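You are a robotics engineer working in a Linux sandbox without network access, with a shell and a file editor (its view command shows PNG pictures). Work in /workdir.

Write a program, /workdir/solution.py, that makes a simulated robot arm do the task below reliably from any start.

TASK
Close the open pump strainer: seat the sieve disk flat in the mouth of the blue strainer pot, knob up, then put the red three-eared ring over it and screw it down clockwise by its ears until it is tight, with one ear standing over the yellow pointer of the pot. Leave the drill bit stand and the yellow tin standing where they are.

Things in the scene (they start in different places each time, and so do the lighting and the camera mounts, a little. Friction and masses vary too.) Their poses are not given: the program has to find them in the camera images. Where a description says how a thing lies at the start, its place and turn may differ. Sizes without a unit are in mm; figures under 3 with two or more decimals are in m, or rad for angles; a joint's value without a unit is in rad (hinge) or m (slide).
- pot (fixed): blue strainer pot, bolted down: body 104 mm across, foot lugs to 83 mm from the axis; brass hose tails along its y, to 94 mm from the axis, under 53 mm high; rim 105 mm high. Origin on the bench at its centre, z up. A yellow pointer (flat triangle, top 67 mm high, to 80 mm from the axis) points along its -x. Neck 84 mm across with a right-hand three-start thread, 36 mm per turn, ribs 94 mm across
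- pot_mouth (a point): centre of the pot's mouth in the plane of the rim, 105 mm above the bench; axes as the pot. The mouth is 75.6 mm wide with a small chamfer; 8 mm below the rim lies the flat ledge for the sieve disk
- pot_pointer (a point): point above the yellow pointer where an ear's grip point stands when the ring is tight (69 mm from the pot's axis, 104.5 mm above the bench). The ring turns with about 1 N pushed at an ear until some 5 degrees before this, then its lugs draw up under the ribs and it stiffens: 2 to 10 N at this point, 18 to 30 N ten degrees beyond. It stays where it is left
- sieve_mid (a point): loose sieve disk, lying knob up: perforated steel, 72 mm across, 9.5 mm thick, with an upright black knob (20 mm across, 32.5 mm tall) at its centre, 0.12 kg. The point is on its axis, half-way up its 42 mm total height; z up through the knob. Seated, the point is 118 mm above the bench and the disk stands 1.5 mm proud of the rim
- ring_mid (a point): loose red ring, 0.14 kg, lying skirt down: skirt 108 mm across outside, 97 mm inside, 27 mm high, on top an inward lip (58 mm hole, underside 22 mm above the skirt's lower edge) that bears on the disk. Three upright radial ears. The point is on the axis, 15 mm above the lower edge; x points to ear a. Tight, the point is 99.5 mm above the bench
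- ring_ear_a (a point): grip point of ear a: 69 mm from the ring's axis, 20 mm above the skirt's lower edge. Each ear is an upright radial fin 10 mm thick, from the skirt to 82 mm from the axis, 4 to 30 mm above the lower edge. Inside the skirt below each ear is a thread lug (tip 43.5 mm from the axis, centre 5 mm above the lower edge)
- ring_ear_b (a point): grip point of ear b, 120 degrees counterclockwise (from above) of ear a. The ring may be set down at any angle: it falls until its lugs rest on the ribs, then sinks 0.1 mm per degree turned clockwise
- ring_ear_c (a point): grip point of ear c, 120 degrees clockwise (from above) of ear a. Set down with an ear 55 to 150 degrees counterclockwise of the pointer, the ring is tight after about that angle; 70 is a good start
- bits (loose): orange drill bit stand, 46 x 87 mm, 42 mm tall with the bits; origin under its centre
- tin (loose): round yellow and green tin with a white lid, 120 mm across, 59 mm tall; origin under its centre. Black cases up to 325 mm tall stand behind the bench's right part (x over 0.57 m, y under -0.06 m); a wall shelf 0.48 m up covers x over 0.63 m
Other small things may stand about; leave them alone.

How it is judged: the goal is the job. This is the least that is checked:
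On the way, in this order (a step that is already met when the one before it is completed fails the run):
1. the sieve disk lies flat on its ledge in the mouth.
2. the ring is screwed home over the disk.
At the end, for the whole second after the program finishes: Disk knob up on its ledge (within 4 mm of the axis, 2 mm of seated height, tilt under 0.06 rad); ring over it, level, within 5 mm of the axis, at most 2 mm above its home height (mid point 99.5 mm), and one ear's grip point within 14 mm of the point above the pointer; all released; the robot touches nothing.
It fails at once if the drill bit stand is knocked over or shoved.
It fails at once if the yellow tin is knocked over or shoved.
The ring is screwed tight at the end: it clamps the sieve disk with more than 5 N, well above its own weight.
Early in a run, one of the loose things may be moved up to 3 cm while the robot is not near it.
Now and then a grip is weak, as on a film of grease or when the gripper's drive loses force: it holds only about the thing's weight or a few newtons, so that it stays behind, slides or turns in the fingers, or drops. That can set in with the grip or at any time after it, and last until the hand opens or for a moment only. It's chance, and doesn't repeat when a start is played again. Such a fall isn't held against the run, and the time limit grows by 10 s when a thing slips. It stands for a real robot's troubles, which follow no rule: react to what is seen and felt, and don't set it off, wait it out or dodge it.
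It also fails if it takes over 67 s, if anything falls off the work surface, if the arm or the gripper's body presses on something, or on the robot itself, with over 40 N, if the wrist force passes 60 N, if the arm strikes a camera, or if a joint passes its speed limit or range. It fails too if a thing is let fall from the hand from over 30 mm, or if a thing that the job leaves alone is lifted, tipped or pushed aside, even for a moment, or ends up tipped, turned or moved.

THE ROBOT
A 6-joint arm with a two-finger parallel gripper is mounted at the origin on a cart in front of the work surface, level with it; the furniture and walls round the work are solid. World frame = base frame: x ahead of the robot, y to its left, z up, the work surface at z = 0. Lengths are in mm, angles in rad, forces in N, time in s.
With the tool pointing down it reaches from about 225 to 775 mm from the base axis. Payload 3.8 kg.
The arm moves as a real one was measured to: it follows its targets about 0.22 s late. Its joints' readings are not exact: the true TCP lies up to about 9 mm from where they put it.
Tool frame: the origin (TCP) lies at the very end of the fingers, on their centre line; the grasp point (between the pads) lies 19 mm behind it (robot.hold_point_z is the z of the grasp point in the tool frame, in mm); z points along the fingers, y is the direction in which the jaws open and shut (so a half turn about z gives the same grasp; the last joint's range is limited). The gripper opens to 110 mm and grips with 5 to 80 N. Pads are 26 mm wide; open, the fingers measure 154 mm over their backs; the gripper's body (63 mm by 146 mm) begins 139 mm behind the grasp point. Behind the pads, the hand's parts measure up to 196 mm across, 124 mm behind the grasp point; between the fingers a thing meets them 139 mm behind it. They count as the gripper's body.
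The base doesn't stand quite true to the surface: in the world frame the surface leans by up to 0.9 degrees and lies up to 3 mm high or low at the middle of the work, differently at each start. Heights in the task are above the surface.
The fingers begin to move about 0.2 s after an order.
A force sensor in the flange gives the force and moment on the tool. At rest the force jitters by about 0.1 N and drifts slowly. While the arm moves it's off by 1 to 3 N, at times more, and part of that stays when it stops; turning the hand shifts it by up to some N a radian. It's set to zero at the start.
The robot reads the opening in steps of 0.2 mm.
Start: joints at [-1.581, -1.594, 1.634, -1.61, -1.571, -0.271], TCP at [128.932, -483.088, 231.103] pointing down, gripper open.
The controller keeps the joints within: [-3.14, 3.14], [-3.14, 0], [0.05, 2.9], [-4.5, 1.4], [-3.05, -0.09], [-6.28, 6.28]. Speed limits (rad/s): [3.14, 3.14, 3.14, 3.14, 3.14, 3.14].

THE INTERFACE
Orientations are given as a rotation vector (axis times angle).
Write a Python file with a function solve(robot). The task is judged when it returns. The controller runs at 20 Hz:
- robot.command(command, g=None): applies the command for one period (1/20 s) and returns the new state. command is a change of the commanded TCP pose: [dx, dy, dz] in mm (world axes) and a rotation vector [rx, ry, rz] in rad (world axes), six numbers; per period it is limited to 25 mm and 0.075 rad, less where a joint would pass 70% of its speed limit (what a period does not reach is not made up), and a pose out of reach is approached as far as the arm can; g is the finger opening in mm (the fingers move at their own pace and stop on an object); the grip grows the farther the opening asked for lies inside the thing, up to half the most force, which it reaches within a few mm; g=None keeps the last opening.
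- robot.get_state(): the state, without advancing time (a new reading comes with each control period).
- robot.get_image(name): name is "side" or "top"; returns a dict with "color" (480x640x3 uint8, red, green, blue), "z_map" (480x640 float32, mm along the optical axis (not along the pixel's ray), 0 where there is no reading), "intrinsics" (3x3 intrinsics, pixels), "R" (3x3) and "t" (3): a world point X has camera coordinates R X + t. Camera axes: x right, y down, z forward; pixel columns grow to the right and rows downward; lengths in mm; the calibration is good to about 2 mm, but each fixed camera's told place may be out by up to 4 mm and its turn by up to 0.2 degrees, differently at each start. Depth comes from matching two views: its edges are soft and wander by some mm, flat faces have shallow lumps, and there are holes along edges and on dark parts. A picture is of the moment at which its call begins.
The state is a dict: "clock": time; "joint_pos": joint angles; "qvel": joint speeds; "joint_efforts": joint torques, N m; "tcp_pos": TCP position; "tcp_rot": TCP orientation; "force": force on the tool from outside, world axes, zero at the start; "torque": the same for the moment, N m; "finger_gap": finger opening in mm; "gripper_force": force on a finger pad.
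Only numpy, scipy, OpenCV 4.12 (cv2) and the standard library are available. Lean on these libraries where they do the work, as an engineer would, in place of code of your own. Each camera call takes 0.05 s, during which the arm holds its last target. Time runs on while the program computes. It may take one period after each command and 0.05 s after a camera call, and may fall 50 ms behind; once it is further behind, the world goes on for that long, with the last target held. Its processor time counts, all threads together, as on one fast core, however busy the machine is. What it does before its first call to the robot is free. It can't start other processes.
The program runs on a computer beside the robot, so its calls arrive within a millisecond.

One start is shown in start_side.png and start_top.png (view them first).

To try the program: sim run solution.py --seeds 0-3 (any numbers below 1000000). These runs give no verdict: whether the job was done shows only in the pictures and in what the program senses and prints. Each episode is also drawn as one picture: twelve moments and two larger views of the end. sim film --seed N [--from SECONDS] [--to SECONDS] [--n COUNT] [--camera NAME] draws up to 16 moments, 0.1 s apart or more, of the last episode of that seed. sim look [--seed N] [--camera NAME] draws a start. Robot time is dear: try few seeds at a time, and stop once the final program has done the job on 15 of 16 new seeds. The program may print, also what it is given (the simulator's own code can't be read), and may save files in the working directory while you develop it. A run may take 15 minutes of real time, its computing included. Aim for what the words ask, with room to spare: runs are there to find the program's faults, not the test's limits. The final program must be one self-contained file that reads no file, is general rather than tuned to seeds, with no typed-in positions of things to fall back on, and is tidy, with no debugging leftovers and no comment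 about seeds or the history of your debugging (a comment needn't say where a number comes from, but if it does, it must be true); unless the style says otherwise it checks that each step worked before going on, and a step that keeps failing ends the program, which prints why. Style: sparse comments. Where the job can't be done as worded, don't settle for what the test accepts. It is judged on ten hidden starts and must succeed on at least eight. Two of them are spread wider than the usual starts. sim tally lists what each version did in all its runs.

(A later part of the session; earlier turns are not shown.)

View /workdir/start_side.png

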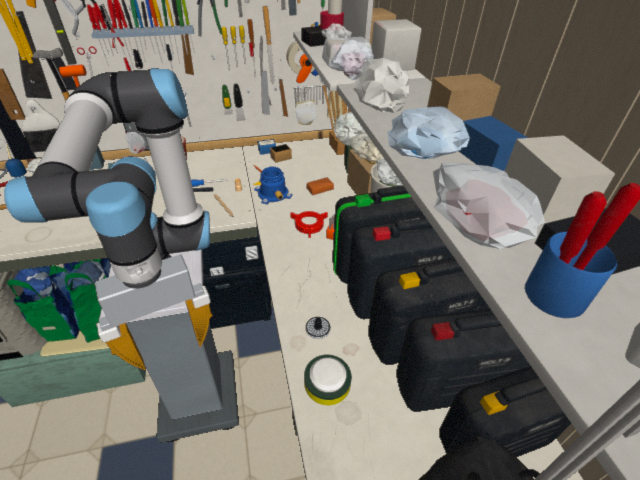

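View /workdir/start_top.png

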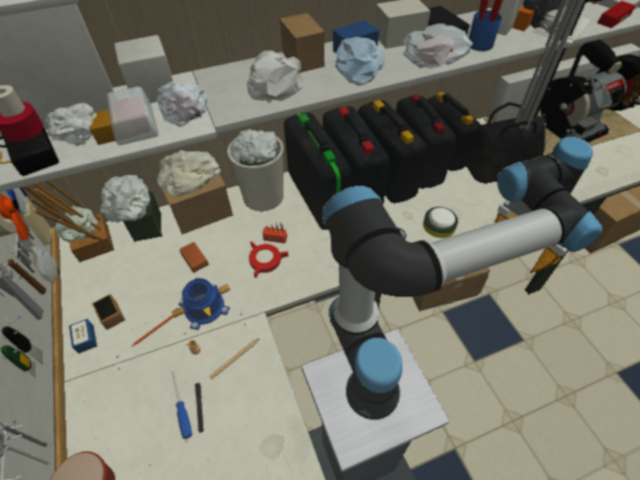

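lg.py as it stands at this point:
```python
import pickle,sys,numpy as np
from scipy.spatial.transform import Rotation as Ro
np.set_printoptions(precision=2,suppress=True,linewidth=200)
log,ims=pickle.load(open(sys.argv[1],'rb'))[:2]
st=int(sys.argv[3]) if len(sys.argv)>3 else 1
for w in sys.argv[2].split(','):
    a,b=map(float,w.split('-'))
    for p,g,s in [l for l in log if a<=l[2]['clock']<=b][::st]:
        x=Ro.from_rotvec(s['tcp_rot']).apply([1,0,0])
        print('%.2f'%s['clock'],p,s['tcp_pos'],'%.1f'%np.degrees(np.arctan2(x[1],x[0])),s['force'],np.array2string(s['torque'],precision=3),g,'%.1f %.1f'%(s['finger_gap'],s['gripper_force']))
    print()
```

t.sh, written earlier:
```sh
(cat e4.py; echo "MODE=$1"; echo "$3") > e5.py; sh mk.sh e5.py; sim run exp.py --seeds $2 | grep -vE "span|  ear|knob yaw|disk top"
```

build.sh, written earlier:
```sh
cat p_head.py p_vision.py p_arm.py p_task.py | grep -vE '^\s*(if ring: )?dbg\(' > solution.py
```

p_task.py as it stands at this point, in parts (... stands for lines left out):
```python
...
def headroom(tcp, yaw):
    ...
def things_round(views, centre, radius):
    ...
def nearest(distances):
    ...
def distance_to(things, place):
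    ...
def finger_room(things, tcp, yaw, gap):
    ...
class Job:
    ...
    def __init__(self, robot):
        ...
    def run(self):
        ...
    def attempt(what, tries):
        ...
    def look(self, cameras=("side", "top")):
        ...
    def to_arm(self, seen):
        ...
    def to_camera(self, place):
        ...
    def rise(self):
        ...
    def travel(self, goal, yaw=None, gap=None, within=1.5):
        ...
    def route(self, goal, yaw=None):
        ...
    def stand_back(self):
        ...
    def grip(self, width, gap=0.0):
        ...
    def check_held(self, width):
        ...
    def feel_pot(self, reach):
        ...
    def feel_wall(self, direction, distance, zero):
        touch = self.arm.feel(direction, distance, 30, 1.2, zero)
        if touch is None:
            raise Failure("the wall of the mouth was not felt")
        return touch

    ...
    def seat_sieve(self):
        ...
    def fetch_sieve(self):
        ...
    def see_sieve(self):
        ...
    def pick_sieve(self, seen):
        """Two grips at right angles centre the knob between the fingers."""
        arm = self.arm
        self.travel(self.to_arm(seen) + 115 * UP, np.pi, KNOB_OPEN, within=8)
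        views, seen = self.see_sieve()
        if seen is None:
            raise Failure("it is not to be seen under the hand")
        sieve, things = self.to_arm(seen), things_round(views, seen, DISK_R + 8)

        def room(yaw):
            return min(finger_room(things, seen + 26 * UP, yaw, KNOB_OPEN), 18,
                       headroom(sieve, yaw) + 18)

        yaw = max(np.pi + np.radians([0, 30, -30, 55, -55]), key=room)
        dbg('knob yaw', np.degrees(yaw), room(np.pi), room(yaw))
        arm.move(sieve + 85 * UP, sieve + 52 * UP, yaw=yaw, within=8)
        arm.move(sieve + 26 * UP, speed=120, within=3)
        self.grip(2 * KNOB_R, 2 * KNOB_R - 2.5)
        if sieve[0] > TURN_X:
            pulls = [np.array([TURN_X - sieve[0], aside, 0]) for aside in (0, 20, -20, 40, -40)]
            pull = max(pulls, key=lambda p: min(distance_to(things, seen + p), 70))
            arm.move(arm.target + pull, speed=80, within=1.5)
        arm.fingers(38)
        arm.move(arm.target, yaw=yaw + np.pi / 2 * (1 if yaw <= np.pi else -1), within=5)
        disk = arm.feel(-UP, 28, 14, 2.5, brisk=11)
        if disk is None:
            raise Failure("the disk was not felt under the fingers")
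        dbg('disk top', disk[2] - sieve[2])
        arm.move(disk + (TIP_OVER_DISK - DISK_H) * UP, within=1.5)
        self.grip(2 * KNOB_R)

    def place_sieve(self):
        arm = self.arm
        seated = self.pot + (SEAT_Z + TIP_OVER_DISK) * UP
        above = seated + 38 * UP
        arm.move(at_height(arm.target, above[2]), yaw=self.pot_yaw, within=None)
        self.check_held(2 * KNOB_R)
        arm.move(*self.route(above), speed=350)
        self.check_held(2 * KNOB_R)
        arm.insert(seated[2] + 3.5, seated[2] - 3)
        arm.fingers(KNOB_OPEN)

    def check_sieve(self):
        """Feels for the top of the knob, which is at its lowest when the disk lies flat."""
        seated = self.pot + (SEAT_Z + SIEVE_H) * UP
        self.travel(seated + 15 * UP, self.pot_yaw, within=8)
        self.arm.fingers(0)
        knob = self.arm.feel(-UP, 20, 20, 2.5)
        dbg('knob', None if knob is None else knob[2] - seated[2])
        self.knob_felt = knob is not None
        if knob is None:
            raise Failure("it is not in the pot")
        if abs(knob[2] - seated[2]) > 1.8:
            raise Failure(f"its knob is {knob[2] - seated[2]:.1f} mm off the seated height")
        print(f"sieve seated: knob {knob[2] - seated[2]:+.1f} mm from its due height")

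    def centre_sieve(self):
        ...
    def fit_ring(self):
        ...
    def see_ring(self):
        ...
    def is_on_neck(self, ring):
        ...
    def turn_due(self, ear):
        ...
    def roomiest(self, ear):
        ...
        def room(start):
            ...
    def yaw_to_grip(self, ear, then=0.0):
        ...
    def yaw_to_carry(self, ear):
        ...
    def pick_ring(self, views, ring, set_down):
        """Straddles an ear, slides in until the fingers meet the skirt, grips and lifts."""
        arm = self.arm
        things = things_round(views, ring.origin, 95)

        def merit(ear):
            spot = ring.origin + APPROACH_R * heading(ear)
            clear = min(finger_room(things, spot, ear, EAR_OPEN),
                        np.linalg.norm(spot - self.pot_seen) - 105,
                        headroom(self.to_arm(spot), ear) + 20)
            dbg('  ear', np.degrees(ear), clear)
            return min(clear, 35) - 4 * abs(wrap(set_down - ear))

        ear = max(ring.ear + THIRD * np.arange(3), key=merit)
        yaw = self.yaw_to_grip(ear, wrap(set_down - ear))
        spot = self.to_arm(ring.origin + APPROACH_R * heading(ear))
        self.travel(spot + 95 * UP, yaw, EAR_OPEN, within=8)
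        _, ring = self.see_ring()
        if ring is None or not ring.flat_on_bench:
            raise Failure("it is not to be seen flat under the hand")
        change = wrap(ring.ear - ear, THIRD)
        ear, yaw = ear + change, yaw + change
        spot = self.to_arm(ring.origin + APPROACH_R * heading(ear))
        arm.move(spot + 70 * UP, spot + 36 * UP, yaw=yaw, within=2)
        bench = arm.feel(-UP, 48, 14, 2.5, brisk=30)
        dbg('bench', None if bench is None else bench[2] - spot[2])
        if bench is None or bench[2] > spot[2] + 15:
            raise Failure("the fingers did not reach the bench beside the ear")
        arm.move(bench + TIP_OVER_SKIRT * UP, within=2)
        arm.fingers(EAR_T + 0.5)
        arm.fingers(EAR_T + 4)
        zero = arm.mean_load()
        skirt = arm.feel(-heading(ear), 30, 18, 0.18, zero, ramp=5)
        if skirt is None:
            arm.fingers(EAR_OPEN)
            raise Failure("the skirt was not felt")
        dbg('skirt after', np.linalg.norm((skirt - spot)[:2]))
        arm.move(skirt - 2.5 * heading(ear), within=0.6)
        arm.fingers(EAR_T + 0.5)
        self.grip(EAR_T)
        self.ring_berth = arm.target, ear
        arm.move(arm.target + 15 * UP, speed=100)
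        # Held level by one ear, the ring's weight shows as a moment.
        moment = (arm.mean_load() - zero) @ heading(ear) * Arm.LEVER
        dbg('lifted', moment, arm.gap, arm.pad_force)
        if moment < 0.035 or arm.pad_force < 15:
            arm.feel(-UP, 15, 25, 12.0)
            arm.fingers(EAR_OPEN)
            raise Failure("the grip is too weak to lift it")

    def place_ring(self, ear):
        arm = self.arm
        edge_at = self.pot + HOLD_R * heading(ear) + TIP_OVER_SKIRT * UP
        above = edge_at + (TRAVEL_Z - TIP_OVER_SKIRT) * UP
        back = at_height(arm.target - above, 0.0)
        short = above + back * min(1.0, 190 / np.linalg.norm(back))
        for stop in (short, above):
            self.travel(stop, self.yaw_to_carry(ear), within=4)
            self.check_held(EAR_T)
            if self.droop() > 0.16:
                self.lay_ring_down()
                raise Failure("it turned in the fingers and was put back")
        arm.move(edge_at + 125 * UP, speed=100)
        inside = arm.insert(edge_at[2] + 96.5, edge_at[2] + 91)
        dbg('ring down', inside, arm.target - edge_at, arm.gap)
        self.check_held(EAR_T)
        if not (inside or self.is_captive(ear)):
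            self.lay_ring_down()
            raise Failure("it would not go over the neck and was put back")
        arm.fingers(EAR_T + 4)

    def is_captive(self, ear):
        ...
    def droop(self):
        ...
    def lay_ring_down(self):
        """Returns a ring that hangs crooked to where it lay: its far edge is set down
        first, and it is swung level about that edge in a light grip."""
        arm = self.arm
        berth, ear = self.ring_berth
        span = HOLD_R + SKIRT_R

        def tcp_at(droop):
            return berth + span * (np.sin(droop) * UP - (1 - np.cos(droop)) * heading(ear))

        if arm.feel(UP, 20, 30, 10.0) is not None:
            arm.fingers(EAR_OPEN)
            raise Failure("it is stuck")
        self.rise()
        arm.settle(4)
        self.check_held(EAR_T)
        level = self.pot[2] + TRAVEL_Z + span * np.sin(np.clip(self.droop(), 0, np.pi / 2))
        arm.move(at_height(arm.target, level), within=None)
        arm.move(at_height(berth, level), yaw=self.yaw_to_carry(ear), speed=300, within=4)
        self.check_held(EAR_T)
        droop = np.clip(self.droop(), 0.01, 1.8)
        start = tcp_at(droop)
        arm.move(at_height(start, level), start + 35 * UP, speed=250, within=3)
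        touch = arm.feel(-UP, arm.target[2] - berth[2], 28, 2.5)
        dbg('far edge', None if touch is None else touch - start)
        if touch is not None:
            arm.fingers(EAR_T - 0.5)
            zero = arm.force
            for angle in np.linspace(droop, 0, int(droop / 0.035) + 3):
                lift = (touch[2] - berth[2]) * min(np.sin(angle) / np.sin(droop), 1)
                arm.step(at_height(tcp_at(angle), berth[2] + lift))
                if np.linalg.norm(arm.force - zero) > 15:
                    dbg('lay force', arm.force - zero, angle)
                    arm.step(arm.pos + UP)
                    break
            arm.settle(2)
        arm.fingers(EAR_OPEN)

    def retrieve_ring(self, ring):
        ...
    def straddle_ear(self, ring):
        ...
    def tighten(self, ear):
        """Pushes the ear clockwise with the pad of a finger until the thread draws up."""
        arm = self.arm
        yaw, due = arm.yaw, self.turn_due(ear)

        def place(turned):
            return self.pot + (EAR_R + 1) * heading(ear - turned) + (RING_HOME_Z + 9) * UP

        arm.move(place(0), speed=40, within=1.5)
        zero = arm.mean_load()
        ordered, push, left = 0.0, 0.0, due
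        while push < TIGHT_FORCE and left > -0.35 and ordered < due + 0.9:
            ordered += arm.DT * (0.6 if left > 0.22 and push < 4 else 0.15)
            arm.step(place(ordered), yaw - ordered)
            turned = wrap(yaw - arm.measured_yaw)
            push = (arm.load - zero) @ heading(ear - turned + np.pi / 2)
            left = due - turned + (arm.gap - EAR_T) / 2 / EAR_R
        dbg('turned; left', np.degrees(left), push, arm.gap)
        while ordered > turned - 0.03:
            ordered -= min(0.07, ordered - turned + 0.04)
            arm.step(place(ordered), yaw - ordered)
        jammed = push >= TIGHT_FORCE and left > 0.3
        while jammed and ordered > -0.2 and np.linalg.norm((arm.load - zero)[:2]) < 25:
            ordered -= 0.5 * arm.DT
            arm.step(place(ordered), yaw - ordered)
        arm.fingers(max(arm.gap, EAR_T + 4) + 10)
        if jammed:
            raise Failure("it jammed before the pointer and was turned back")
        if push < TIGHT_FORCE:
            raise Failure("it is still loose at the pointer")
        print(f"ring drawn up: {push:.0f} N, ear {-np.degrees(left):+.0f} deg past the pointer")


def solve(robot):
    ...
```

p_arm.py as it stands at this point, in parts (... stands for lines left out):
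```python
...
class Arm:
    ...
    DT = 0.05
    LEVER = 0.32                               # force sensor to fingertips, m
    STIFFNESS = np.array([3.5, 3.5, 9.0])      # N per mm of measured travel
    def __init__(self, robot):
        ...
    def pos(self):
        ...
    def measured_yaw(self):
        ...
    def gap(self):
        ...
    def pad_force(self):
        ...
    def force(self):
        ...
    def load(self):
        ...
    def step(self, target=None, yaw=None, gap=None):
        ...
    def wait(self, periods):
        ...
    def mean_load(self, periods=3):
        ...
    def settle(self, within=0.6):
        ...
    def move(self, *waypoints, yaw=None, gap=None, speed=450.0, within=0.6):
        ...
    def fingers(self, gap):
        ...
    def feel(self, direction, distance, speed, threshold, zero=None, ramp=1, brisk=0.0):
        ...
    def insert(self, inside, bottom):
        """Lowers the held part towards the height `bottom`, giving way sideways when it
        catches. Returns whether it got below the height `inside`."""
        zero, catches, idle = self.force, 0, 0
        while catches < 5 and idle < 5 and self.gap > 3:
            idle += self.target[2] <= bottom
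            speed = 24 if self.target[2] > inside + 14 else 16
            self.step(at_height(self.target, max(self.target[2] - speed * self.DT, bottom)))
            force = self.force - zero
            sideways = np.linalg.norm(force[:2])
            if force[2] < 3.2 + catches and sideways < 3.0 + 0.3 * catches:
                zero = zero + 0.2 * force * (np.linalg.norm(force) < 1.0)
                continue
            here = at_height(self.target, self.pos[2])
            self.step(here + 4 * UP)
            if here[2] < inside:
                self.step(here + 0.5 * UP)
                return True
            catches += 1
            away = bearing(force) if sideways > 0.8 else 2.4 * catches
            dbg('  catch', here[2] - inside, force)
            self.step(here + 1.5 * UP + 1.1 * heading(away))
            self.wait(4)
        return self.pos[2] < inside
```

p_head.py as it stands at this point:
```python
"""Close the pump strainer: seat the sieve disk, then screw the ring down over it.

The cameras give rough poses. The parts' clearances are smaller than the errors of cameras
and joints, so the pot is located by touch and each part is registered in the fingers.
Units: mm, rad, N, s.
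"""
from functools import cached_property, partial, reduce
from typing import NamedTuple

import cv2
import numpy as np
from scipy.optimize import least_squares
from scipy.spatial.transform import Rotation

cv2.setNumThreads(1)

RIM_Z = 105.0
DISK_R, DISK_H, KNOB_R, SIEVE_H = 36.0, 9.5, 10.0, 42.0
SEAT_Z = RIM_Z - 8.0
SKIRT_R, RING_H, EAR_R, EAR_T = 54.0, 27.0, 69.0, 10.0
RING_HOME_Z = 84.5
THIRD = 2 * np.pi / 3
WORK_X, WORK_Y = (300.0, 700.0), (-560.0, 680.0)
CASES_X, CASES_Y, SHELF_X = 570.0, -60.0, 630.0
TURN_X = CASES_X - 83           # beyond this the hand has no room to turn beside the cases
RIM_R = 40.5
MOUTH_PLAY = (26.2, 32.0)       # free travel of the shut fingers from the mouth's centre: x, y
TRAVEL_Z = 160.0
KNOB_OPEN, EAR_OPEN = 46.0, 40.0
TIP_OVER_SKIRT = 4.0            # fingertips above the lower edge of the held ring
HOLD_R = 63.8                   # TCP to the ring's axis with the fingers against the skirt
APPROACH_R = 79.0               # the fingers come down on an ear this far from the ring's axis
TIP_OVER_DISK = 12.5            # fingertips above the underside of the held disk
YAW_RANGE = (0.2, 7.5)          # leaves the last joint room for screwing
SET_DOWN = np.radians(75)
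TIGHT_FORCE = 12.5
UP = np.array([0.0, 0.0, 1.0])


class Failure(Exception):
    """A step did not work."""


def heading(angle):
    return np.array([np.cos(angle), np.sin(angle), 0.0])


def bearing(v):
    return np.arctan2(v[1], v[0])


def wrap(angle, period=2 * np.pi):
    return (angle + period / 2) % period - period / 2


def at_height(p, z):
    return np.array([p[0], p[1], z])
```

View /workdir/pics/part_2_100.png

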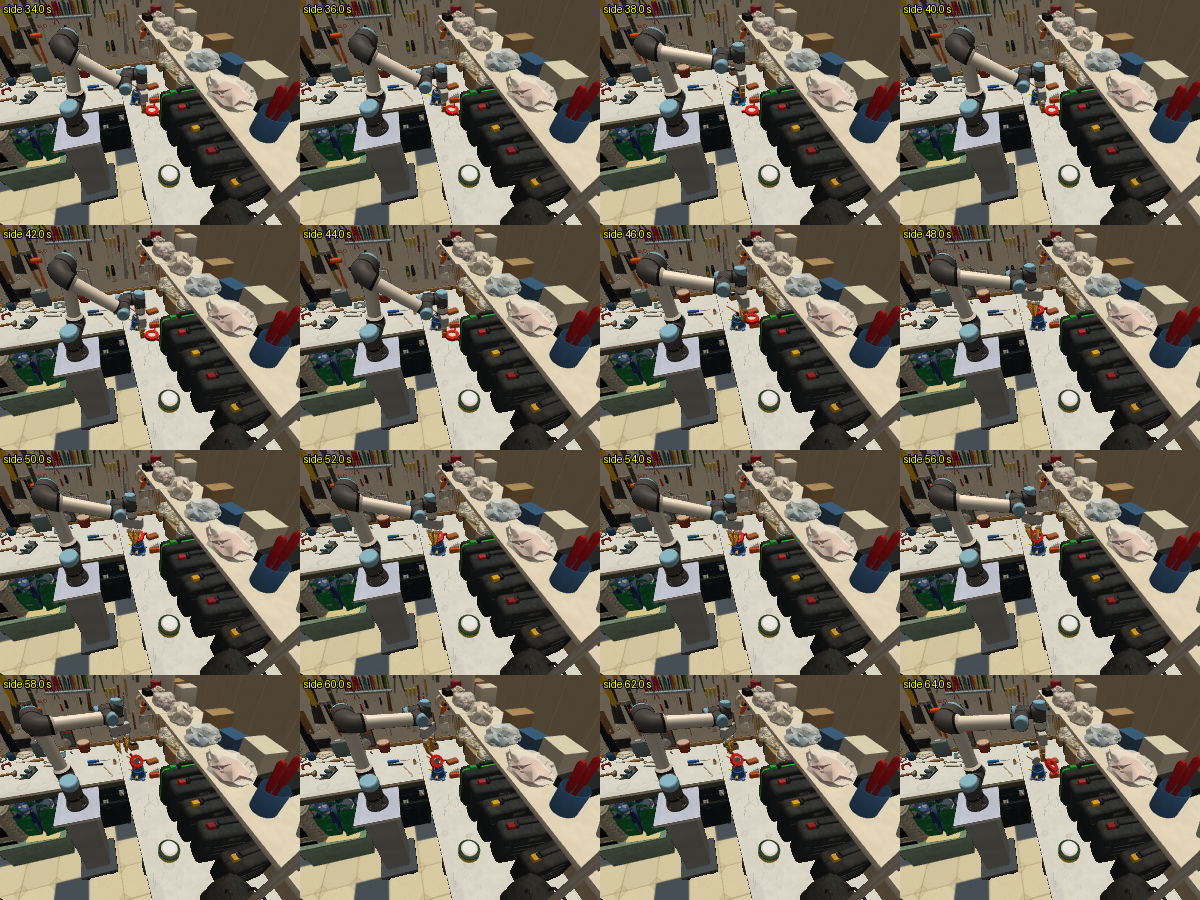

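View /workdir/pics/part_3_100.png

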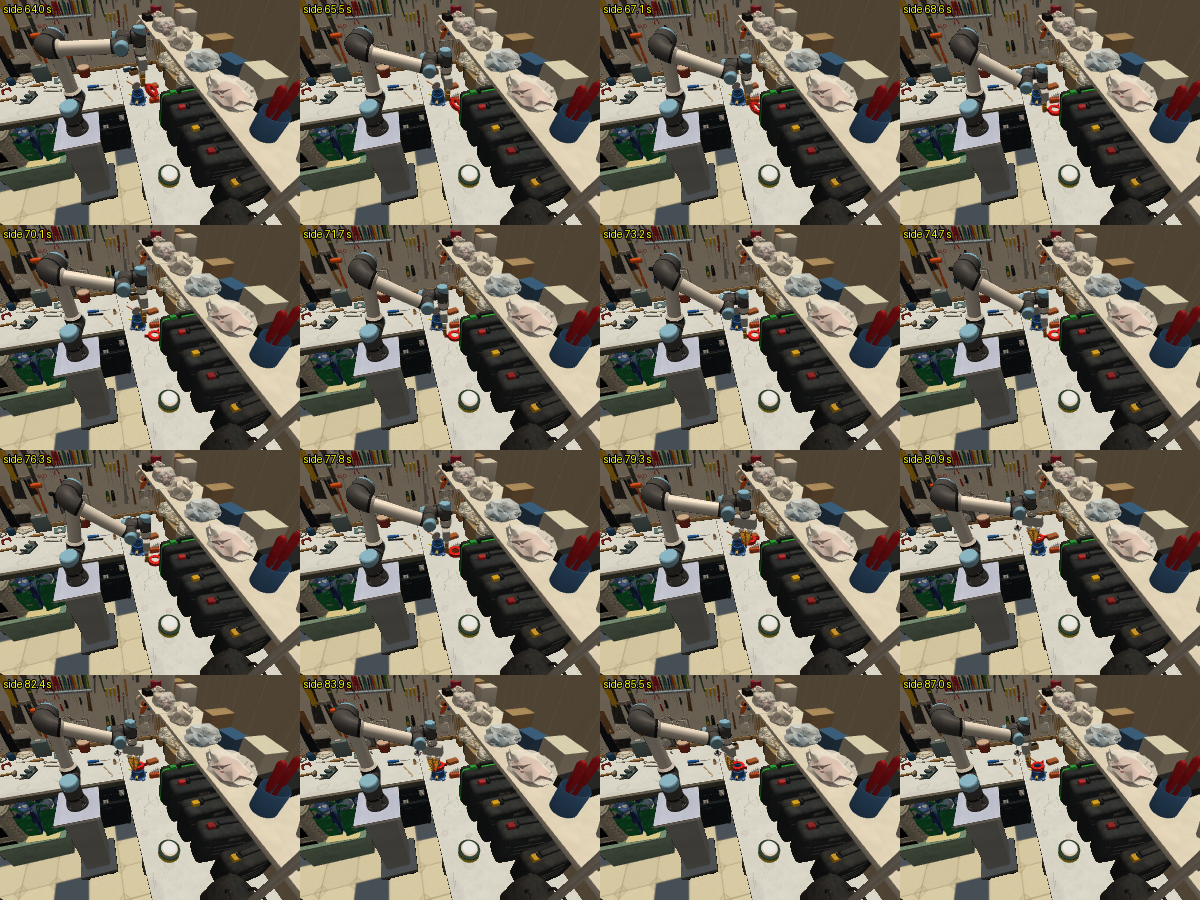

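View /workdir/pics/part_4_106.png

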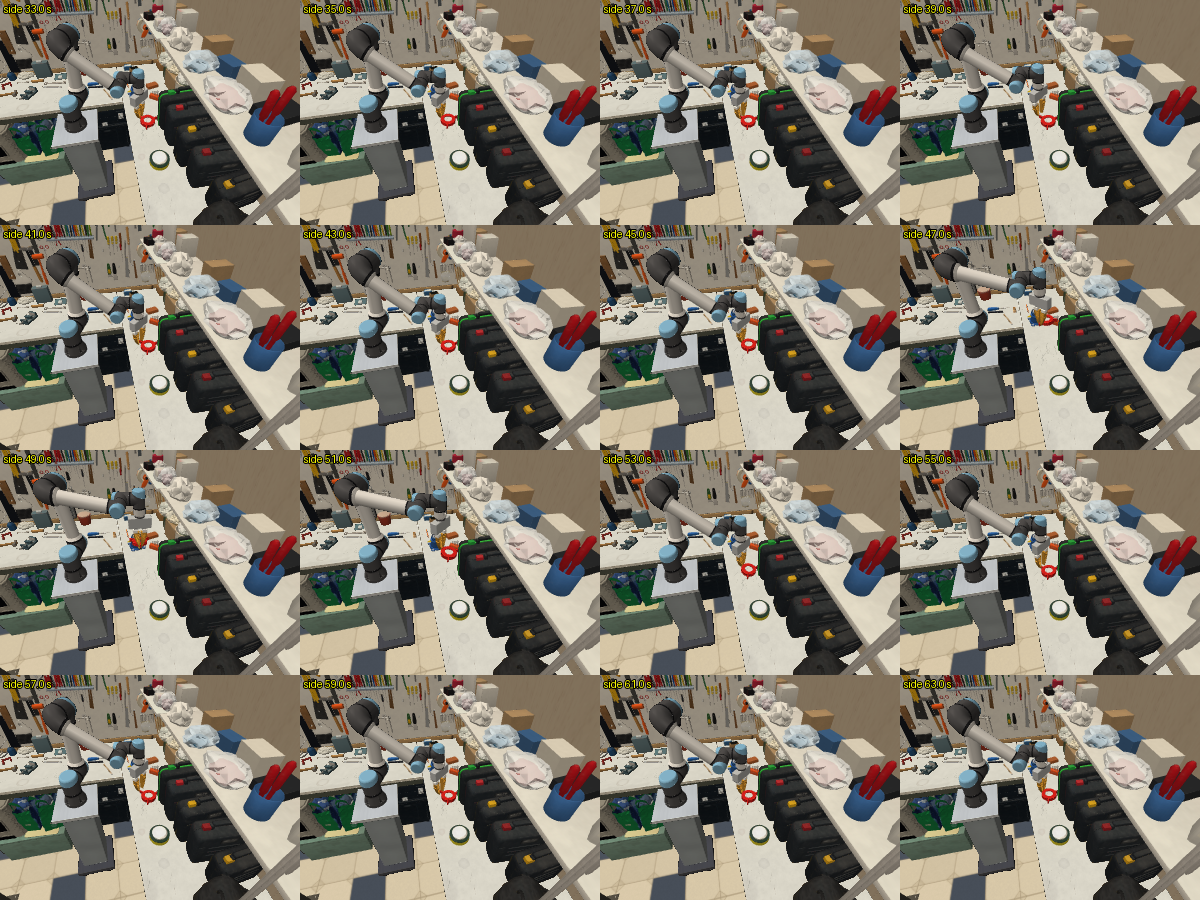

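```bash
cd /workdir; python3 - <<'E'
def sub(s,a,b):
    assert a in s,a
    return s.replace(a,b)
s=open('p_task.py').read()
# pot
s=sub(s,"self.arm.feel(direction, distance, 30, 1.2, zero)","self.arm.feel(direction, distance, 36, 1.2, zero)")
# sieve
a=s.index("        arm.move(arm.target, yaw=yaw + np.pi / 2"); b=s.index("    def place_sieve")
s=s[:a]+'''        arm.move(at_height(arm.target, sieve[2] + TIP_OVER_DISK),
                 yaw=yaw + np.pi / 2 * (1 if yaw <= np.pi else -1), within=6)
        self.grip(2 * KNOB_R)

'''+s[b:]
s=sub(s,"above = seated + 38 * UP","above = seated + 36 * UP")
s=sub(s,"arm.move(*self.route(above), speed=350)","arm.move(*self.route(above), speed=350, within=1.5)")
s=sub(s,'''        arm.insert(seated[2] + 3.5, seated[2] - 3)
''','''        arm.insert(seated[2] + 4.5, seated[2] - 4)
''')
s=sub(s,'''        self.travel(seated + 15 * UP, self.pot_yaw, within=8)
        self.arm.fingers(0)
        knob = self.arm.feel(-UP, 20, 20, 2.5)
''','''        self.arm.move(at_height(self.arm.target, seated[2] + 12), within=None)
        self.arm.move(seated + 12 * UP, yaw=self.pot_yaw, within=8)
        self.arm.fingers(0)
        knob = self.arm.feel(-UP, 17, 20, 2.5)
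''')
# ring
a=s.index("        bench = arm.feel(-UP, 48"); b=s.index("    def place_ring")
s=s[:a]+'''        touch = arm.feel(-UP, 36 - TIP_OVER_SKIRT, 14, 2.5, brisk=28)
        if touch is not None:
            if touch[2] > spot[2] + 12:
                raise Failure("the fingers did not get down beside the ear")
            arm.move(touch + TIP_OVER_SKIRT * UP, within=2)
        arm.fingers(EAR_T + 0.5)
        for _ in range(3):
            if self.lift_ring(ear):
                return
            print("screwing on the ring: weak grip, gripping again")
        arm.fingers(EAR_OPEN)
        raise Failure("the grip stays too weak to lift it")

    def lift_ring(self, ear):
        """Slides in along the ear until the fingers meet the skirt, grips and lifts a little.
        If the grip does not carry the ring, puts it down again and returns False."""
        arm = self.arm
        arm.fingers(EAR_T + 4)
        zero = arm.mean_load()
        skirt = arm.feel(-heading(ear), 30, 20, 0.18, zero, ramp=5)
        if skirt is None:
            arm.fingers(EAR_OPEN)
            raise Failure("the skirt was not felt")
        dbg('skirt')
        berth = skirt - 2.5 * heading(ear)
        arm.move(berth, within=1.5)
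        arm.fingers(EAR_T + 0.5)
        self.grip(EAR_T)
        self.ring_berth = berth, ear
        arm.move(berth + 15 * UP, speed=100, within=1.5)
        self.check_held(EAR_T)
        # Held level by one ear, the ring's weight shows as a moment.
        moment = (arm.mean_load() - zero) @ heading(ear) * Arm.LEVER
        dbg('lifted', moment, arm.gap, arm.pad_force)
        if moment > 0.035 and arm.pad_force > 15:
            return True
        arm.feel(-UP, 15, 25, 12.0)
        arm.fingers(EAR_T + 8)
        arm.move(berth + 4 * heading(ear), speed=40)
        return False

'''+s[b:]
s=sub(s,'"""Straddles an ear, slides in until the fingers meet the skirt, grips and lifts."""','"""Straddles the ear with most room, squares it between the pads and lifts."""')
s=sub(s,"arm.move(edge_at + 125 * UP, speed=100)","arm.move(edge_at + 117 * UP, speed=120, within=3)")
s=sub(s,"if arm.feel(UP, 20, 30, 10.0) is not None:","if (arm.target[2] < self.pot[2] + TRAVEL_Z - 5\n                and arm.feel(UP, 20, 30, 10.0) is not None):")
s=sub(s,"start + 35 * UP, speed=250","start + 28 * UP, speed=300")
s=sub(s,"(0.6 if left > 0.22 and push < 4 else 0.15)","(0.85 if left > 0.29 and push < 4 else 0.17)")
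s=sub(s,"arm.move(place(0), speed=40, within=1.5)","arm.move(place(0), speed=40, within=3)")
open('p_task.py','w').write(s)
s=open('p_arm.py').read()
s=sub(s,"catches < 5 and","catches < 3 and"); s=sub(s,"3.2 + catches and sideways < 3.0 + 0.3 * catches","3.2 + 1.5 * catches and sideways < 3.0 + 0.5 * catches")
s=sub(s,"speed = 24 if self.target[2] > inside + 14 else 16","speed = 26 if self.target[2] > inside + 10 else 17")
s=sub(s,"self.target[2] <= bottom\n","self.target[2] <= bottom\n")
open('p_arm.py','w').write(s)
h=open('p_head.py').read().replace("TIP_OVER_DISK = 12.5","TIP_OVER_DISK = 14.5")
open('p_head.py','w').write(h)
E
sh t.sh "(lambda a:a.gap<12 and a.pos[2]<J.pot[2]+15,10.3,14)" 100; sh t.sh "(ring_over,10.6,12)" 106
```

```text
seed 100: ran (52.04 s, 0.64 s of it while the program computed)
  peaks (forces smoothed over 0.04 s; joint_speed as a share of its limit): {'wrist_N': 17.09, 'joint_speed': 0.46}
  printed:
    10.51 pot [480.89 201.47  -3.3 ] -> [480.52 212.33  -3.71] rim 5.74 pointer 164.00 yaw 180.00
    10.86 sieve [ 507.73 -369.47    0.  ] 0.971438
    12.91 sieve [ 507.86 -369.45    0.  ] 0.96187806
    14.46 grip 17.86 4.67
    17.31 grip 16.74 40.00
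    25.26 knob -0.12
    sieve seated: knob -0.1 mm from its due height
    25.53 ring [557.33  37.4    0.  ] rel [  76.44 -164.07    0.  ] ear 59.74 vs ptr 15.74 tilt 0.00 0.84
    26.84 ring [556.27  38.7    0.  ] rel [  75.39 -162.77    0.  ] ear 58.63 vs ptr 14.63 tilt 0.00 0.86
    31.14 skirt
    31.89 DISTURB [493.03  51.03   0.79]
    31.99 grip 7.81 39.97
    32.59 lifted 0.01 10.23 0.00
    screwing on the ring: weak grip, gripping again
    35.09 skirt
    35.94 grip 7.81 40.08
    36.54 lifted 0.02 9.49 3.79
    screwing on the ring: weak grip, gripping again
    39.34 skirt
    40.19 grip 7.63 39.98
    40.84 lifted 0.11 7.63 40.13
    45.59 ring down True [ 0.  0. 91.] 7.63
    49.14 turned; left -5.08 13.33 14.14
    ring drawn up: 13 N, ear +5 deg past the pointer
    50.67 ring [481.39 204.32  88.72] rel [ 0.51  2.84 88.72] ear 40.34 vs ptr -3.66 tilt 2.13 0.89
    done: the sieve is seated and the ring is tight
    /workdir/data/r2945_9618.pkl
seed 100 drawn, picture: /workdir/pics/film_50_100.png
1 run
seed 106: ran (48.12 s, 0.82 s of it while the program computed)
  peaks (forces smoothed over 0.04 s; joint_speed as a share of its limit): {'wrist_N': 17.63, 'joint_speed': 0.46}
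  printed:
    10.56 pot [485.06 256.73  -0.03] -> [480.34 265.02  -0.66] rim 4.92 pointer 190.00 yaw 180.00
    10.96 sieve [ 472.23 -238.45    0.  ] 0.9631022
    12.86 sieve [ 472.31 -236.8     0.  ] 0.9743291
    14.36 grip 17.86 4.91
    16.56 grip 16.55 40.00
    24.26 knob -0.52
    sieve seated: knob -0.5 mm from its due height
    24.57 ring [511.92 -72.3    0.  ] rel [  26.87 -329.03    0.  ] ear 12.43 vs ptr -57.57 tilt 0.00 0.92
    26.13 ring [511.29 -73.08   0.  ] rel [  26.23 -329.81    0.  ] ear 11.89 vs ptr -58.11 tilt 0.00 0.91
    30.63 skirt
    31.48 grip 8.00 39.98
    32.13 lifted 0.09 7.81 40.08
    36.04 DISTURB [474.9  201.16 155.67]
    36.89   catch 16.58 [-1.11 -0.98  4.54]
    37.14 ring down False [ -0.82  -0.73 114.58] 0.37
    37.59 fail
    screwing on the ring: it slipped out of the fingers
    37.98 ring [481.48 254.17  92.98] rel [-3.57 -2.56 92.98] ear 19.68 vs ptr -50.32 tilt 5.47 0.91
    39.11 ring [484.94 254.92  94.48] rel [-0.12 -1.81 94.48] ear 20.72 vs ptr -49.28 tilt 1.62 0.90
    45.31 turned; left -1.75 12.94 30.13
    ring drawn up: 13 N, ear +2 deg past the pointer
    46.82 ring [487.42 260.21  87.52] rel [ 2.36  3.48 87.52] ear 69.10 vs ptr -0.90 tilt 0.74 0.89
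    done: the sieve is seated and the ring is tight
    /workdir/data/r2956_9581.pkl
seed 106 drawn, picture: /workdir/pics/film_51_106.png
1 run
```

```bash
cd /workdir; python3 lg.py data/r2956_9581.pkl 16.4-31.5 4 | awk '{gsub(/\[ */,"[");print}' | sed -E 's/\[[^]]*\] \[[^]]*\] ([^ ]+ [^ ]+ [^ ]+)$/\1/'
```

```text
16.41 [467.59 -228.51   10.22] [467.59 -228.52   10.31] -90.7 0.0 37.9 0.0
16.61 [467.59 -228.51   11.27] [467.61 -228.6    10.3 ] -90.1 None 16.6 40.0
16.81 [467.59 -228.51   25.99] [467.41 -228.36   13.  ] -92.0 None 16.6 40.0
17.01 [467.59 -228.51   51.21] [467.5  -228.43   27.68] -101.7 None 16.6 40.0
17.21 [467.59 -228.51   76.43] [467.7  -228.61   50.72] -116.8 None 16.6 40.0
17.41 [467.59 -228.51  101.65] [467.75 -228.65   75.58] -133.2 None 16.6 40.0
17.61 [467.59 -228.51  126.87] [467.77 -228.66  100.74] -149.8 None 16.6 40.0
17.81 [467.59 -228.51  144.39] [467.8  -228.69  125.25] -165.8 None 16.6 40.0
18.01 [467.81 -219.77  146.84] [467.74 -228.41  141.27] -176.3 None 16.6 40.0
18.21 [469.17 -167.28  146.84] [468.07 -213.67  145.71] -179.4 None 16.6 40.0
18.41 [470.98 -97.31 146.84] [470.25 -164.34  146.65] -179.9 None 16.6 40.0
18.61 [472.79 -27.33 146.84] [472.63 -98.24 146.83] -180.0 None 16.6 40.0
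18.81 [474.59  42.65 146.84] [474.65 -29.05 146.82] 180.0 None 16.6 40.0
19.01 [476.4  112.62 146.84] [476.48  40.57 146.75] -180.0 None 16.6 40.0
19.21 [478.21 182.6  146.84] [478.29 110.22 146.87] -180.0 None 16.6 40.0
19.41 [479.82 245.06 146.84] [480.07 179.76 147.02] -180.0 None 16.6 40.0
19.61 [480.34 265.02 146.84] [480.75 236.66 146.94] -180.0 None 16.6 40.0
19.81 [480.34 265.02 146.84] [480.39 259.64 146.77] -180.0 None 16.6 40.0
20.01 [480.34 265.02 145.54] [480.26 264.12 146.7 ] -180.0 None 16.6 40.0
20.21 [480.34 265.02 140.34] [480.28 264.87 144.76] -180.0 None 16.6 40.0
20.41 [480.34 265.02 135.14] [480.26 264.98 140.23] -180.0 None 16.6 40.0
20.61 [480.34 265.02 129.94] [480.26 264.99 135.14] 180.0 None 16.6 40.0
20.81 [480.34 265.02 124.74] [480.26 264.99 129.96] 180.0 None 16.6 40.0
21.01 [480.34 265.02 121.34] [480.25 264.99 125.14] 180.0 None 16.6 40.0
21.21 [480.34 265.02 117.94] [480.24 264.99 121.37] 180.0 None 16.6 40.0
21.41 [480.34 265.02 114.54] [480.25 264.99 117.92] 180.0 None 16.6 40.0
21.61 [480.34 265.02 111.14] [480.26 264.99 114.52] 180.0 None 16.6 40.0
21.81 [480.34 265.02 116.08] [480.75 264.87 111.62] 180.0 None 16.6 40.0
22.01 [480.34 265.02 112.58] [480.34 264.95 112.35] 180.0 46.0 16.6 40.0
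22.21 [480.34 265.02 112.58] [480.35 265.01 112.56] 180.0 46.0 43.3 0.0
22.41 [480.34 265.02 142.71] [480.15 264.96 113.36] 180.0 None 45.9 0.0
22.61 [480.34 265.02 150.34] [480.83 265.15 137.55] -180.0 None 45.9 0.0
22.81 [480.34 265.02 150.34] [480.52 265.07 148.12] 180.0 0 45.9 0.0
23.01 [480.34 265.02 150.34] [480.38 265.02 149.99] 180.0 0 20.1 0.0
23.21 [480.34 265.02 150.34] [480.34 265.02 150.29] 180.0 0 0.4 0.0
23.41 [480.34 265.02 148.34] [480.36 265.02 150.27] 180.0 None 0.4 0.0
23.61 [480.34 265.02 144.34] [480.37 265.02 148.07] 180.0 None 0.4 0.0
23.81 [480.34 265.02 140.34] [480.35 265.02 144.39] 180.0 None 0.4 0.0
24.01 [480.34 265.02 136.34] [480.35 265.02 140.45] 180.0 None 0.4 0.0
24.21 [480.34 265.02 142.81] [480.54 265.06 136.78] 180.0 None 0.4 5.3
24.62 [479.97 261.28 159.34] [480.54 265.06 155.76] 180.0 40.0 0.4 0.0
24.82 [474.87 209.03 159.34] [479.46 254.48 158.74] 178.1 40.0 9.5 0.0
25.02 [466.12 119.46 159.34] [475.57 201.41 159.56] 168.9 40.0 39.4 0.0
25.22 [457.71  33.28 159.34] [468.89 119.11 159.84] 154.6 40.0 40.0 0.0
25.42 [453.93  -5.37 159.34] [460.92  41.2  159.62] 140.9 40.0 40.0 0.0
25.62 [453.9   -5.71 114.44] [456.02   3.7  156.27] 134.2 None 40.0 0.0
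25.82 [453.9   -5.71  92.13] [454.93  -4.39 116.81] 132.7 None 40.0 0.0
26.18 [453.88  -5.79  84.63] [453.93  -5.66  93.11] 132.4 None 40.0 0.0
26.38 [453.83  -5.98  33.13] [454.9   -6.13  73.51] 132.3 None 40.0 0.0
26.58 [453.83  -5.98  33.13] [453.93  -6.01  41.92] 132.0 None 40.0 0.0
26.78 [453.83  -5.98  33.13] [453.83  -5.98  34.59] 131.9 None 40.0 0.0
26.98 [453.83  -5.98  30.33] [453.86  -5.99  33.27] 131.9 None 40.0 0.0
27.18 [453.83  -5.98  24.73] [453.86  -6.    29.97] 131.9 None 40.0 0.0
27.38 [453.83  -5.98  19.13] [453.85  -5.99  24.8 ] 131.9 None 40.0 0.0
27.58 [453.83  -5.98  13.53] [453.85  -5.99  19.28] 131.9 None 40.0 0.0
27.78 [453.83  -5.98   7.93] [453.84  -5.99  13.69] 131.9 None 40.0 0.0
27.98 [453.83  -5.98   3.03] [453.85  -5.99   8.1 ] 131.9 None 40.0 0.0
28.18 [453.83  -5.98   1.13] [453.82  -5.98   3.57] 131.9 None 40.0 0.0
28.38 [453.83  -5.98   1.13] [453.8   -5.98   1.59] 131.9 None 40.0 0.0
28.58 [453.83  -5.98   1.13] [453.84  -5.99   1.22] 131.9 10.5 40.0 0.0
28.78 [453.83  -5.98   1.13] [453.83  -5.98   1.14] 131.9 10.5 18.0 0.0
28.98 [453.83  -5.98   1.13] [453.82  -6.     1.14] 131.9 14.0 10.6 0.1
29.18 [453.83  -5.98   1.13] [453.81  -5.99   1.12] 131.9 14.0 13.6 0.0
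29.38 [453.96  -6.13   1.13] [453.83  -5.98   1.14] 131.9 None 13.9 0.0
29.58 [455.83  -8.22   1.13] [454.2   -6.4    1.13] 131.9 None 13.9 0.0
29.78 [458.5  -11.2    1.13] [455.98  -8.36   1.14] 131.9 None 13.9 0.0
29.98 [461.17 -14.17   1.13] [458.47 -11.15   1.15] 131.9 None 13.9 0.0
30.18 [463.84 -17.15   1.13] [461.1  -14.09   1.13] 131.9 None 13.9 0.0
30.38 [466.51 -20.13   1.13] [463.78 -17.06   1.14] 131.9 None 13.9 0.0
30.58 [462.29 -15.43   1.13] [466.4  -20.01   1.13] 131.9 None 13.9 0.2
30.78 [467.3  -21.01   1.13] [466.06 -19.64   1.14] 131.9 None 13.9 0.0
30.98 [467.3  -21.01   1.13] [467.01 -20.68   1.13] 131.9 10.5 13.9 0.2
31.18 [467.3  -21.01   1.13] [467.23 -20.94   1.12] 131.9 0.0 10.6 0.2
31.38 [467.3  -21.01   1.13] [467.34 -21.04   1.17] 131.9 0.0 8.0 40.0
```

```bash
cd /workdir; sh build.sh; python3 -m py_compile solution.py; grep -c dbg solution.py; awk 'length>100{print FNR": "length}' solution.py; md5sum solution.py; sim run solution.py --seeds 200-203 | grep -v drawn; sim run solution.py --seeds 204-207 | grep -v drawn
```

```text
0
3b54f91e25f3090ab335f012d0b86f9d  solution.py
seed 200: ran (43.83 s, 0.33 s of it while the program computed)
  peaks (forces smoothed over 0.04 s; joint_speed as a share of its limit): {'wrist_N': 23.01, 'joint_speed': 0.46}
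  printed:
    sieve seated: knob -0.1 mm from its due height
    done: the sieve is seated and the ring is tight
seed 201: ran (44.46 s, 0.36 s of it while the program computed)
  peaks (forces smoothed over 0.04 s; joint_speed as a share of its limit): {'wrist_N': 17.5, 'joint_speed': 0.62}
  printed:
    sieve seated: knob -0.3 mm from its due height
    done: the sieve is seated and the ring is tight
seed 202: ran (43.24 s, 0.49 s of it while the program computed)
  peaks (forces smoothed over 0.04 s; joint_speed as a share of its limit): {'wrist_N': 15.82, 'joint_speed': 0.61}
  printed:
    sieve seated: knob -0.3 mm from its due height
    done: the sieve is seated and the ring is tight
seed 203: ran (45.63 s, 0.43 s of it while the program computed)
  peaks (forces smoothed over 0.04 s; joint_speed as a share of its limit): {'wrist_N': 15.89, 'joint_speed': 0.46}
  printed:
    sieve seated: knob +0.3 mm from its due height
    done: the sieve is seated and the ring is tight
4 run
seed 204: ran (45.38 s, 0.43 s of it while the program computed)
  peaks (forces smoothed over 0.04 s; joint_speed as a share of its limit): {'wrist_N': 13.87, 'joint_speed': 0.46}
  printed:
    sieve seated: knob -0.4 mm from its due height
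    done: the sieve is seated and the ring is tight
seed 205: ran (44.64 s, 0.39 s of it while the program computed)
  peaks (forces smoothed over 0.04 s; joint_speed as a share of its limit): {'wrist_N': 14.33, 'joint_speed': 0.46}
  printed:
    sieve seated: knob -0.2 mm from its due height
    done: the sieve is seated and the ring is tight
seed 206: ran (42.18 s, 0.38 s of it while the program computed)
  peaks (forces smoothed over 0.04 s; joint_speed as a share of its limit): {'wrist_N': 13.71, 'joint_speed': 0.58}
  printed:
    sieve seated: knob -0.0 mm from its due height
    done: the sieve is seated and the ring is tight
seed 207: ran (41.46 s, 0.41 s of it while the program computed)
  peaks (forces smoothed over 0.04 s; joint_speed as a share of its limit): {'wrist_N': 14.64, 'joint_speed': 0.52}
  printed:
    sieve seated: knob -0.0 mm from its due height
    done: the sieve is seated and the ring is tight
4 run
```

```bash
cd /workdir; sim run solution.py --seeds 208-211 | grep -v picture; sim run solution.py --seeds 212-215 | grep -v picture; sim tally solution.py | tail -2; ls -t pics | head -16
```

```text
seed 208: ran (41.24 s, 0.39 s of it while the program computed)
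  peaks (forces smoothed over 0.04 s; joint_speed as a share of its limit): {'wrist_N': 19.54, 'joint_speed': 0.46}
  printed:
    sieve seated: knob -0.7 mm from its due height
    ring drawn up: 13 N, ear +6 deg past the pointer
    done: the sieve is seated and the ring is tight
seed 209: ran (50.33 s, 0.38 s of it while the program computed)
  peaks (forces smoothed over 0.04 s; joint_speed as a share of its limit): {'wrist_N': 16.01, 'joint_speed': 0.57}
  printed:
    seating the sieve: it slipped out of the fingers
    sieve seated: knob -0.4 mm from its due height
    ring drawn up: 13 N, ear +2 deg past the pointer
    done: the sieve is seated and the ring is tight
seed 210: ran (41.2 s, 0.35 s of it while the program computed)
  peaks (forces smoothed over 0.04 s; joint_speed as a share of its limit): {'wrist_N': 15.93, 'joint_speed': 0.61}
  printed:
    sieve seated: knob +0.1 mm from its due height
    ring drawn up: 14 N, ear +1 deg past the pointer
    done: the sieve is seated and the ring is tight
seed 211: ran (41.83 s, 0.17 s of it while the program computed)
  peaks (forces smoothed over 0.04 s; joint_speed as a share of its limit): {'wrist_N': 16.81, 'joint_speed': 0.54}
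  printed:
    sieve seated: knob -0.4 mm from its due height
    ring drawn up: 13 N, ear +3 deg past the pointer
    done: the sieve is seated and the ring is tight
4 run
seed 212: ran (41.68 s, 0.38 s of it while the program computed)
  peaks (forces smoothed over 0.04 s; joint_speed as a share of its limit): {'wrist_N': 17.41, 'joint_speed': 0.6}
  printed:
    sieve seated: knob -0.0 mm from its due height
    ring drawn up: 13 N, ear -1 deg past the pointer
    done: the sieve is seated and the ring is tight
seed 213: ran (55.67 s, 0.47 s of it while the program computed)
  peaks (forces smoothed over 0.04 s; joint_speed as a share of its limit): {'wrist_N': 15.03, 'joint_speed': 0.46}
  printed:
    seating the sieve: its knob is 4.3 mm off the seated height
    sieve seated: knob -0.1 mm from its due height
    ring drawn up: 13 N, ear +5 deg past the pointer
    done: the sieve is seated and the ring is tight
seed 214: ran (41.42 s, 0.37 s of it while the program computed)
  peaks (forces smoothed over 0.04 s; joint_speed as a share of its limit): {'wrist_N': 14.79, 'joint_speed': 0.46}
  printed:
    sieve seated: knob -0.4 mm from its due height
    ring drawn up: 13 N, ear +3 deg past the pointer
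    done: the sieve is seated and the ring is tight
seed 215: ran (43.69 s, 0.39 s of it while the program computed)
  peaks (forces smoothed over 0.04 s; joint_speed as a share of its limit): {'wrist_N': 14.81, 'joint_speed': 0.46}
  printed:
    sieve seated: knob +0.1 mm from its due height
    ring drawn up: 14 N, ear +4 deg past the pointer
    done: the sieve is seated and the ring is tight
4 run
version 26, exp.py: 1 runs, on seeds 106; peak wrist force 18 N, highest fall 2 mm, largest shift of a thing to be left alone 1 mm
version 27, solution.py as it stands: 16 runs, on seeds 200-215; peak wrist force 23 N, highest fall 1 mm, largest shift of a thing to be left alone 1 mm
film_67_215.png
film_67_214.png
film_67_213.png
film_67_212.png
film_63_211.png
film_63_210.png
film_63_209.png
film_63_208.png
film_59_207.png
film_59_206.png
film_59_205.png
film_59_204.png
film_55_203.png
film_55_202.png
film_55_201.png
film_55_200.png
```

```bash
cd /workdir; python3 - <<'E'
import cv2,glob,numpy as np
T=[]
for s in range(200,216):
    im=cv2.imread(glob.glob('pics/film_*_%d.png'%s)[0])[675:,600:]
    r=im[120:290,240:360].astype(int); m=((r[...,0]>r[...,2]+50)&(r[...,0]>90)).astype(np.float32)
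    m=cv2.blur(m,(25,25)); y,x=np.unravel_index(m.argmax(),m.shape)
    p=cv2.resize(cv2.getRectSubPix(im,(64,64),(240+float(x),120+float(y)-8)),(400,400),interpolation=cv2.INTER_CUBIC)
    cv2.putText(p,str(s),(5,25),0,.9,(0,160,0),2); T.append(p)
cv2.imwrite('v.png',np.vstack([np.hstack(T[i:i+4]) for i in range(0,16,4)]))
E
md5sum solution.py; grep -n "#" solution.py | cut -c1-120; grep -n "^import\|^from" solution.py
```

View /workdir/v.png

```text
3b54f91e25f3090ab335f012d0b86f9d  solution.py
25:TURN_X = CASES_X - 83           # beyond this the hand has no room to turn beside the cases
27:MOUTH_PLAY = (26.2, 32.0)       # free travel of the shut fingers from the mouth's centre: x, y
30:TIP_OVER_SKIRT = 4.0            # fingertips above the lower edge of the held ring
31:HOLD_R = 63.8                   # TCP to the ring's axis with the fingers against the skirt
32:APPROACH_R = 79.0               # the fingers come down on an ear this far from the ring's axis
33:TIP_OVER_DISK = 14.5            # fingertips above the underside of the held disk
34:YAW_RANGE = (0.2, 7.5)          # leaves the last joint room for screwing
60:# ---------------------------------------------------------------- vision
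77:# A shape is a list of convex solids and the circles through all of which one can see.
312:    origin: np.ndarray          # centre of the skirt's lower edge
420:# ---------------------------------------------------------------- motion
426:    LEVER = 0.32                               # force sensor to fingertips, m
427:    STIFFNESS = np.array([3.5, 3.5, 9.0])      # N per mm of measured travel
557:# ---------------------------------------------------------------- the job
608:        self.ear_from_yaw = 0.0         # bearing of the held ear less the hand's yaw
609:        self.ring_berth = None          # TCP and ear bearing where the ring was picked up
681:    # The pot
722:    # The sieve
742:            # It may have fallen on the pot, too far out for its knob to be felt.
818:    # The ring
932:        # Held level by one ear, the ring's weight shows as a moment.
7:from functools import cached_property, partial, reduce
8:from typing import NamedTuple
10:import cv2
11:import numpy as np
12:from scipy.optimize import least_squares
13:from scipy.spatial.transform import Rotation
```

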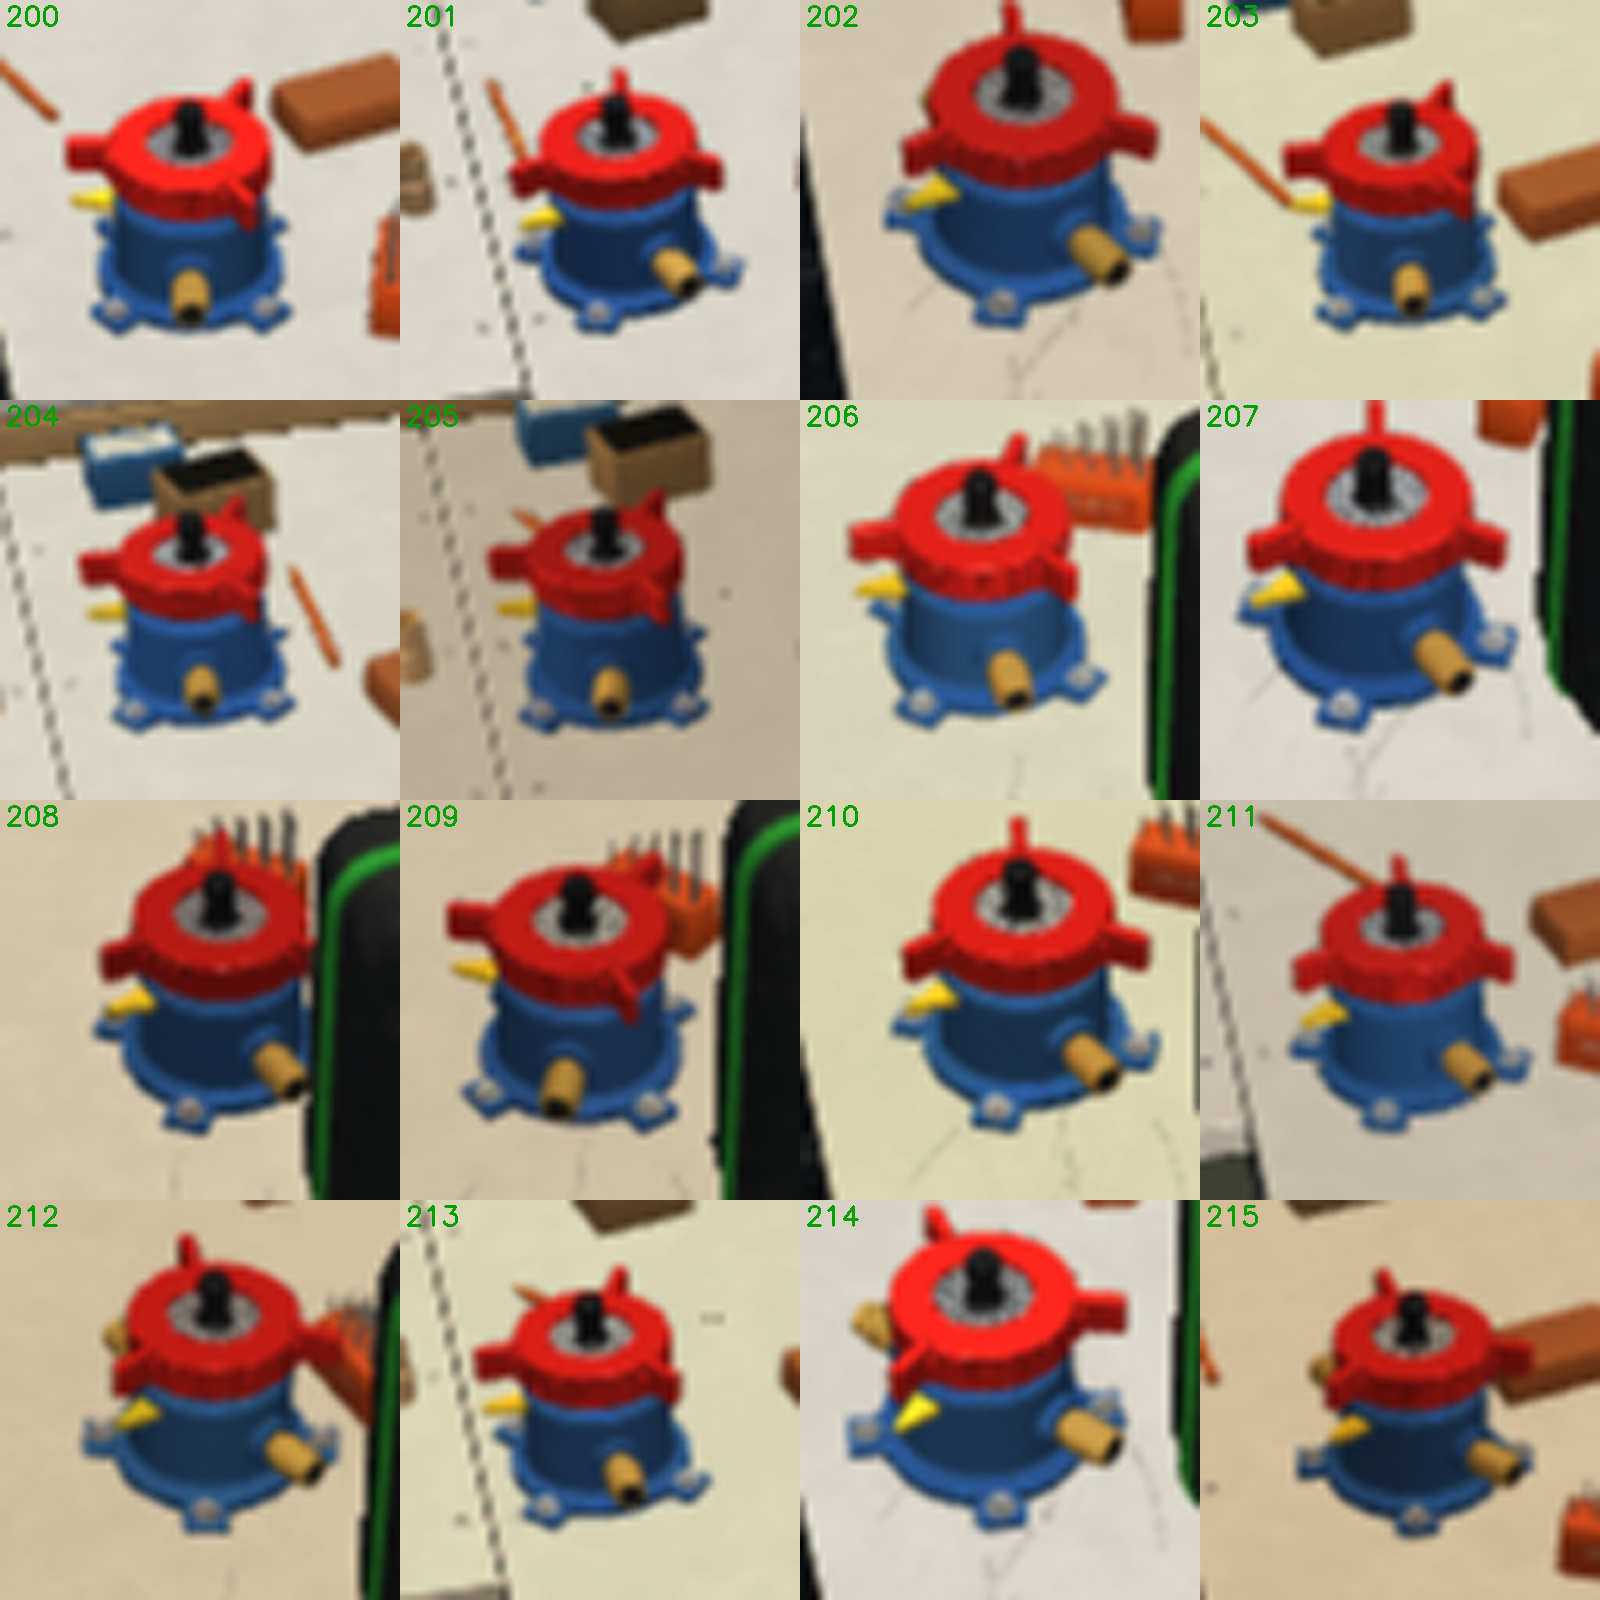

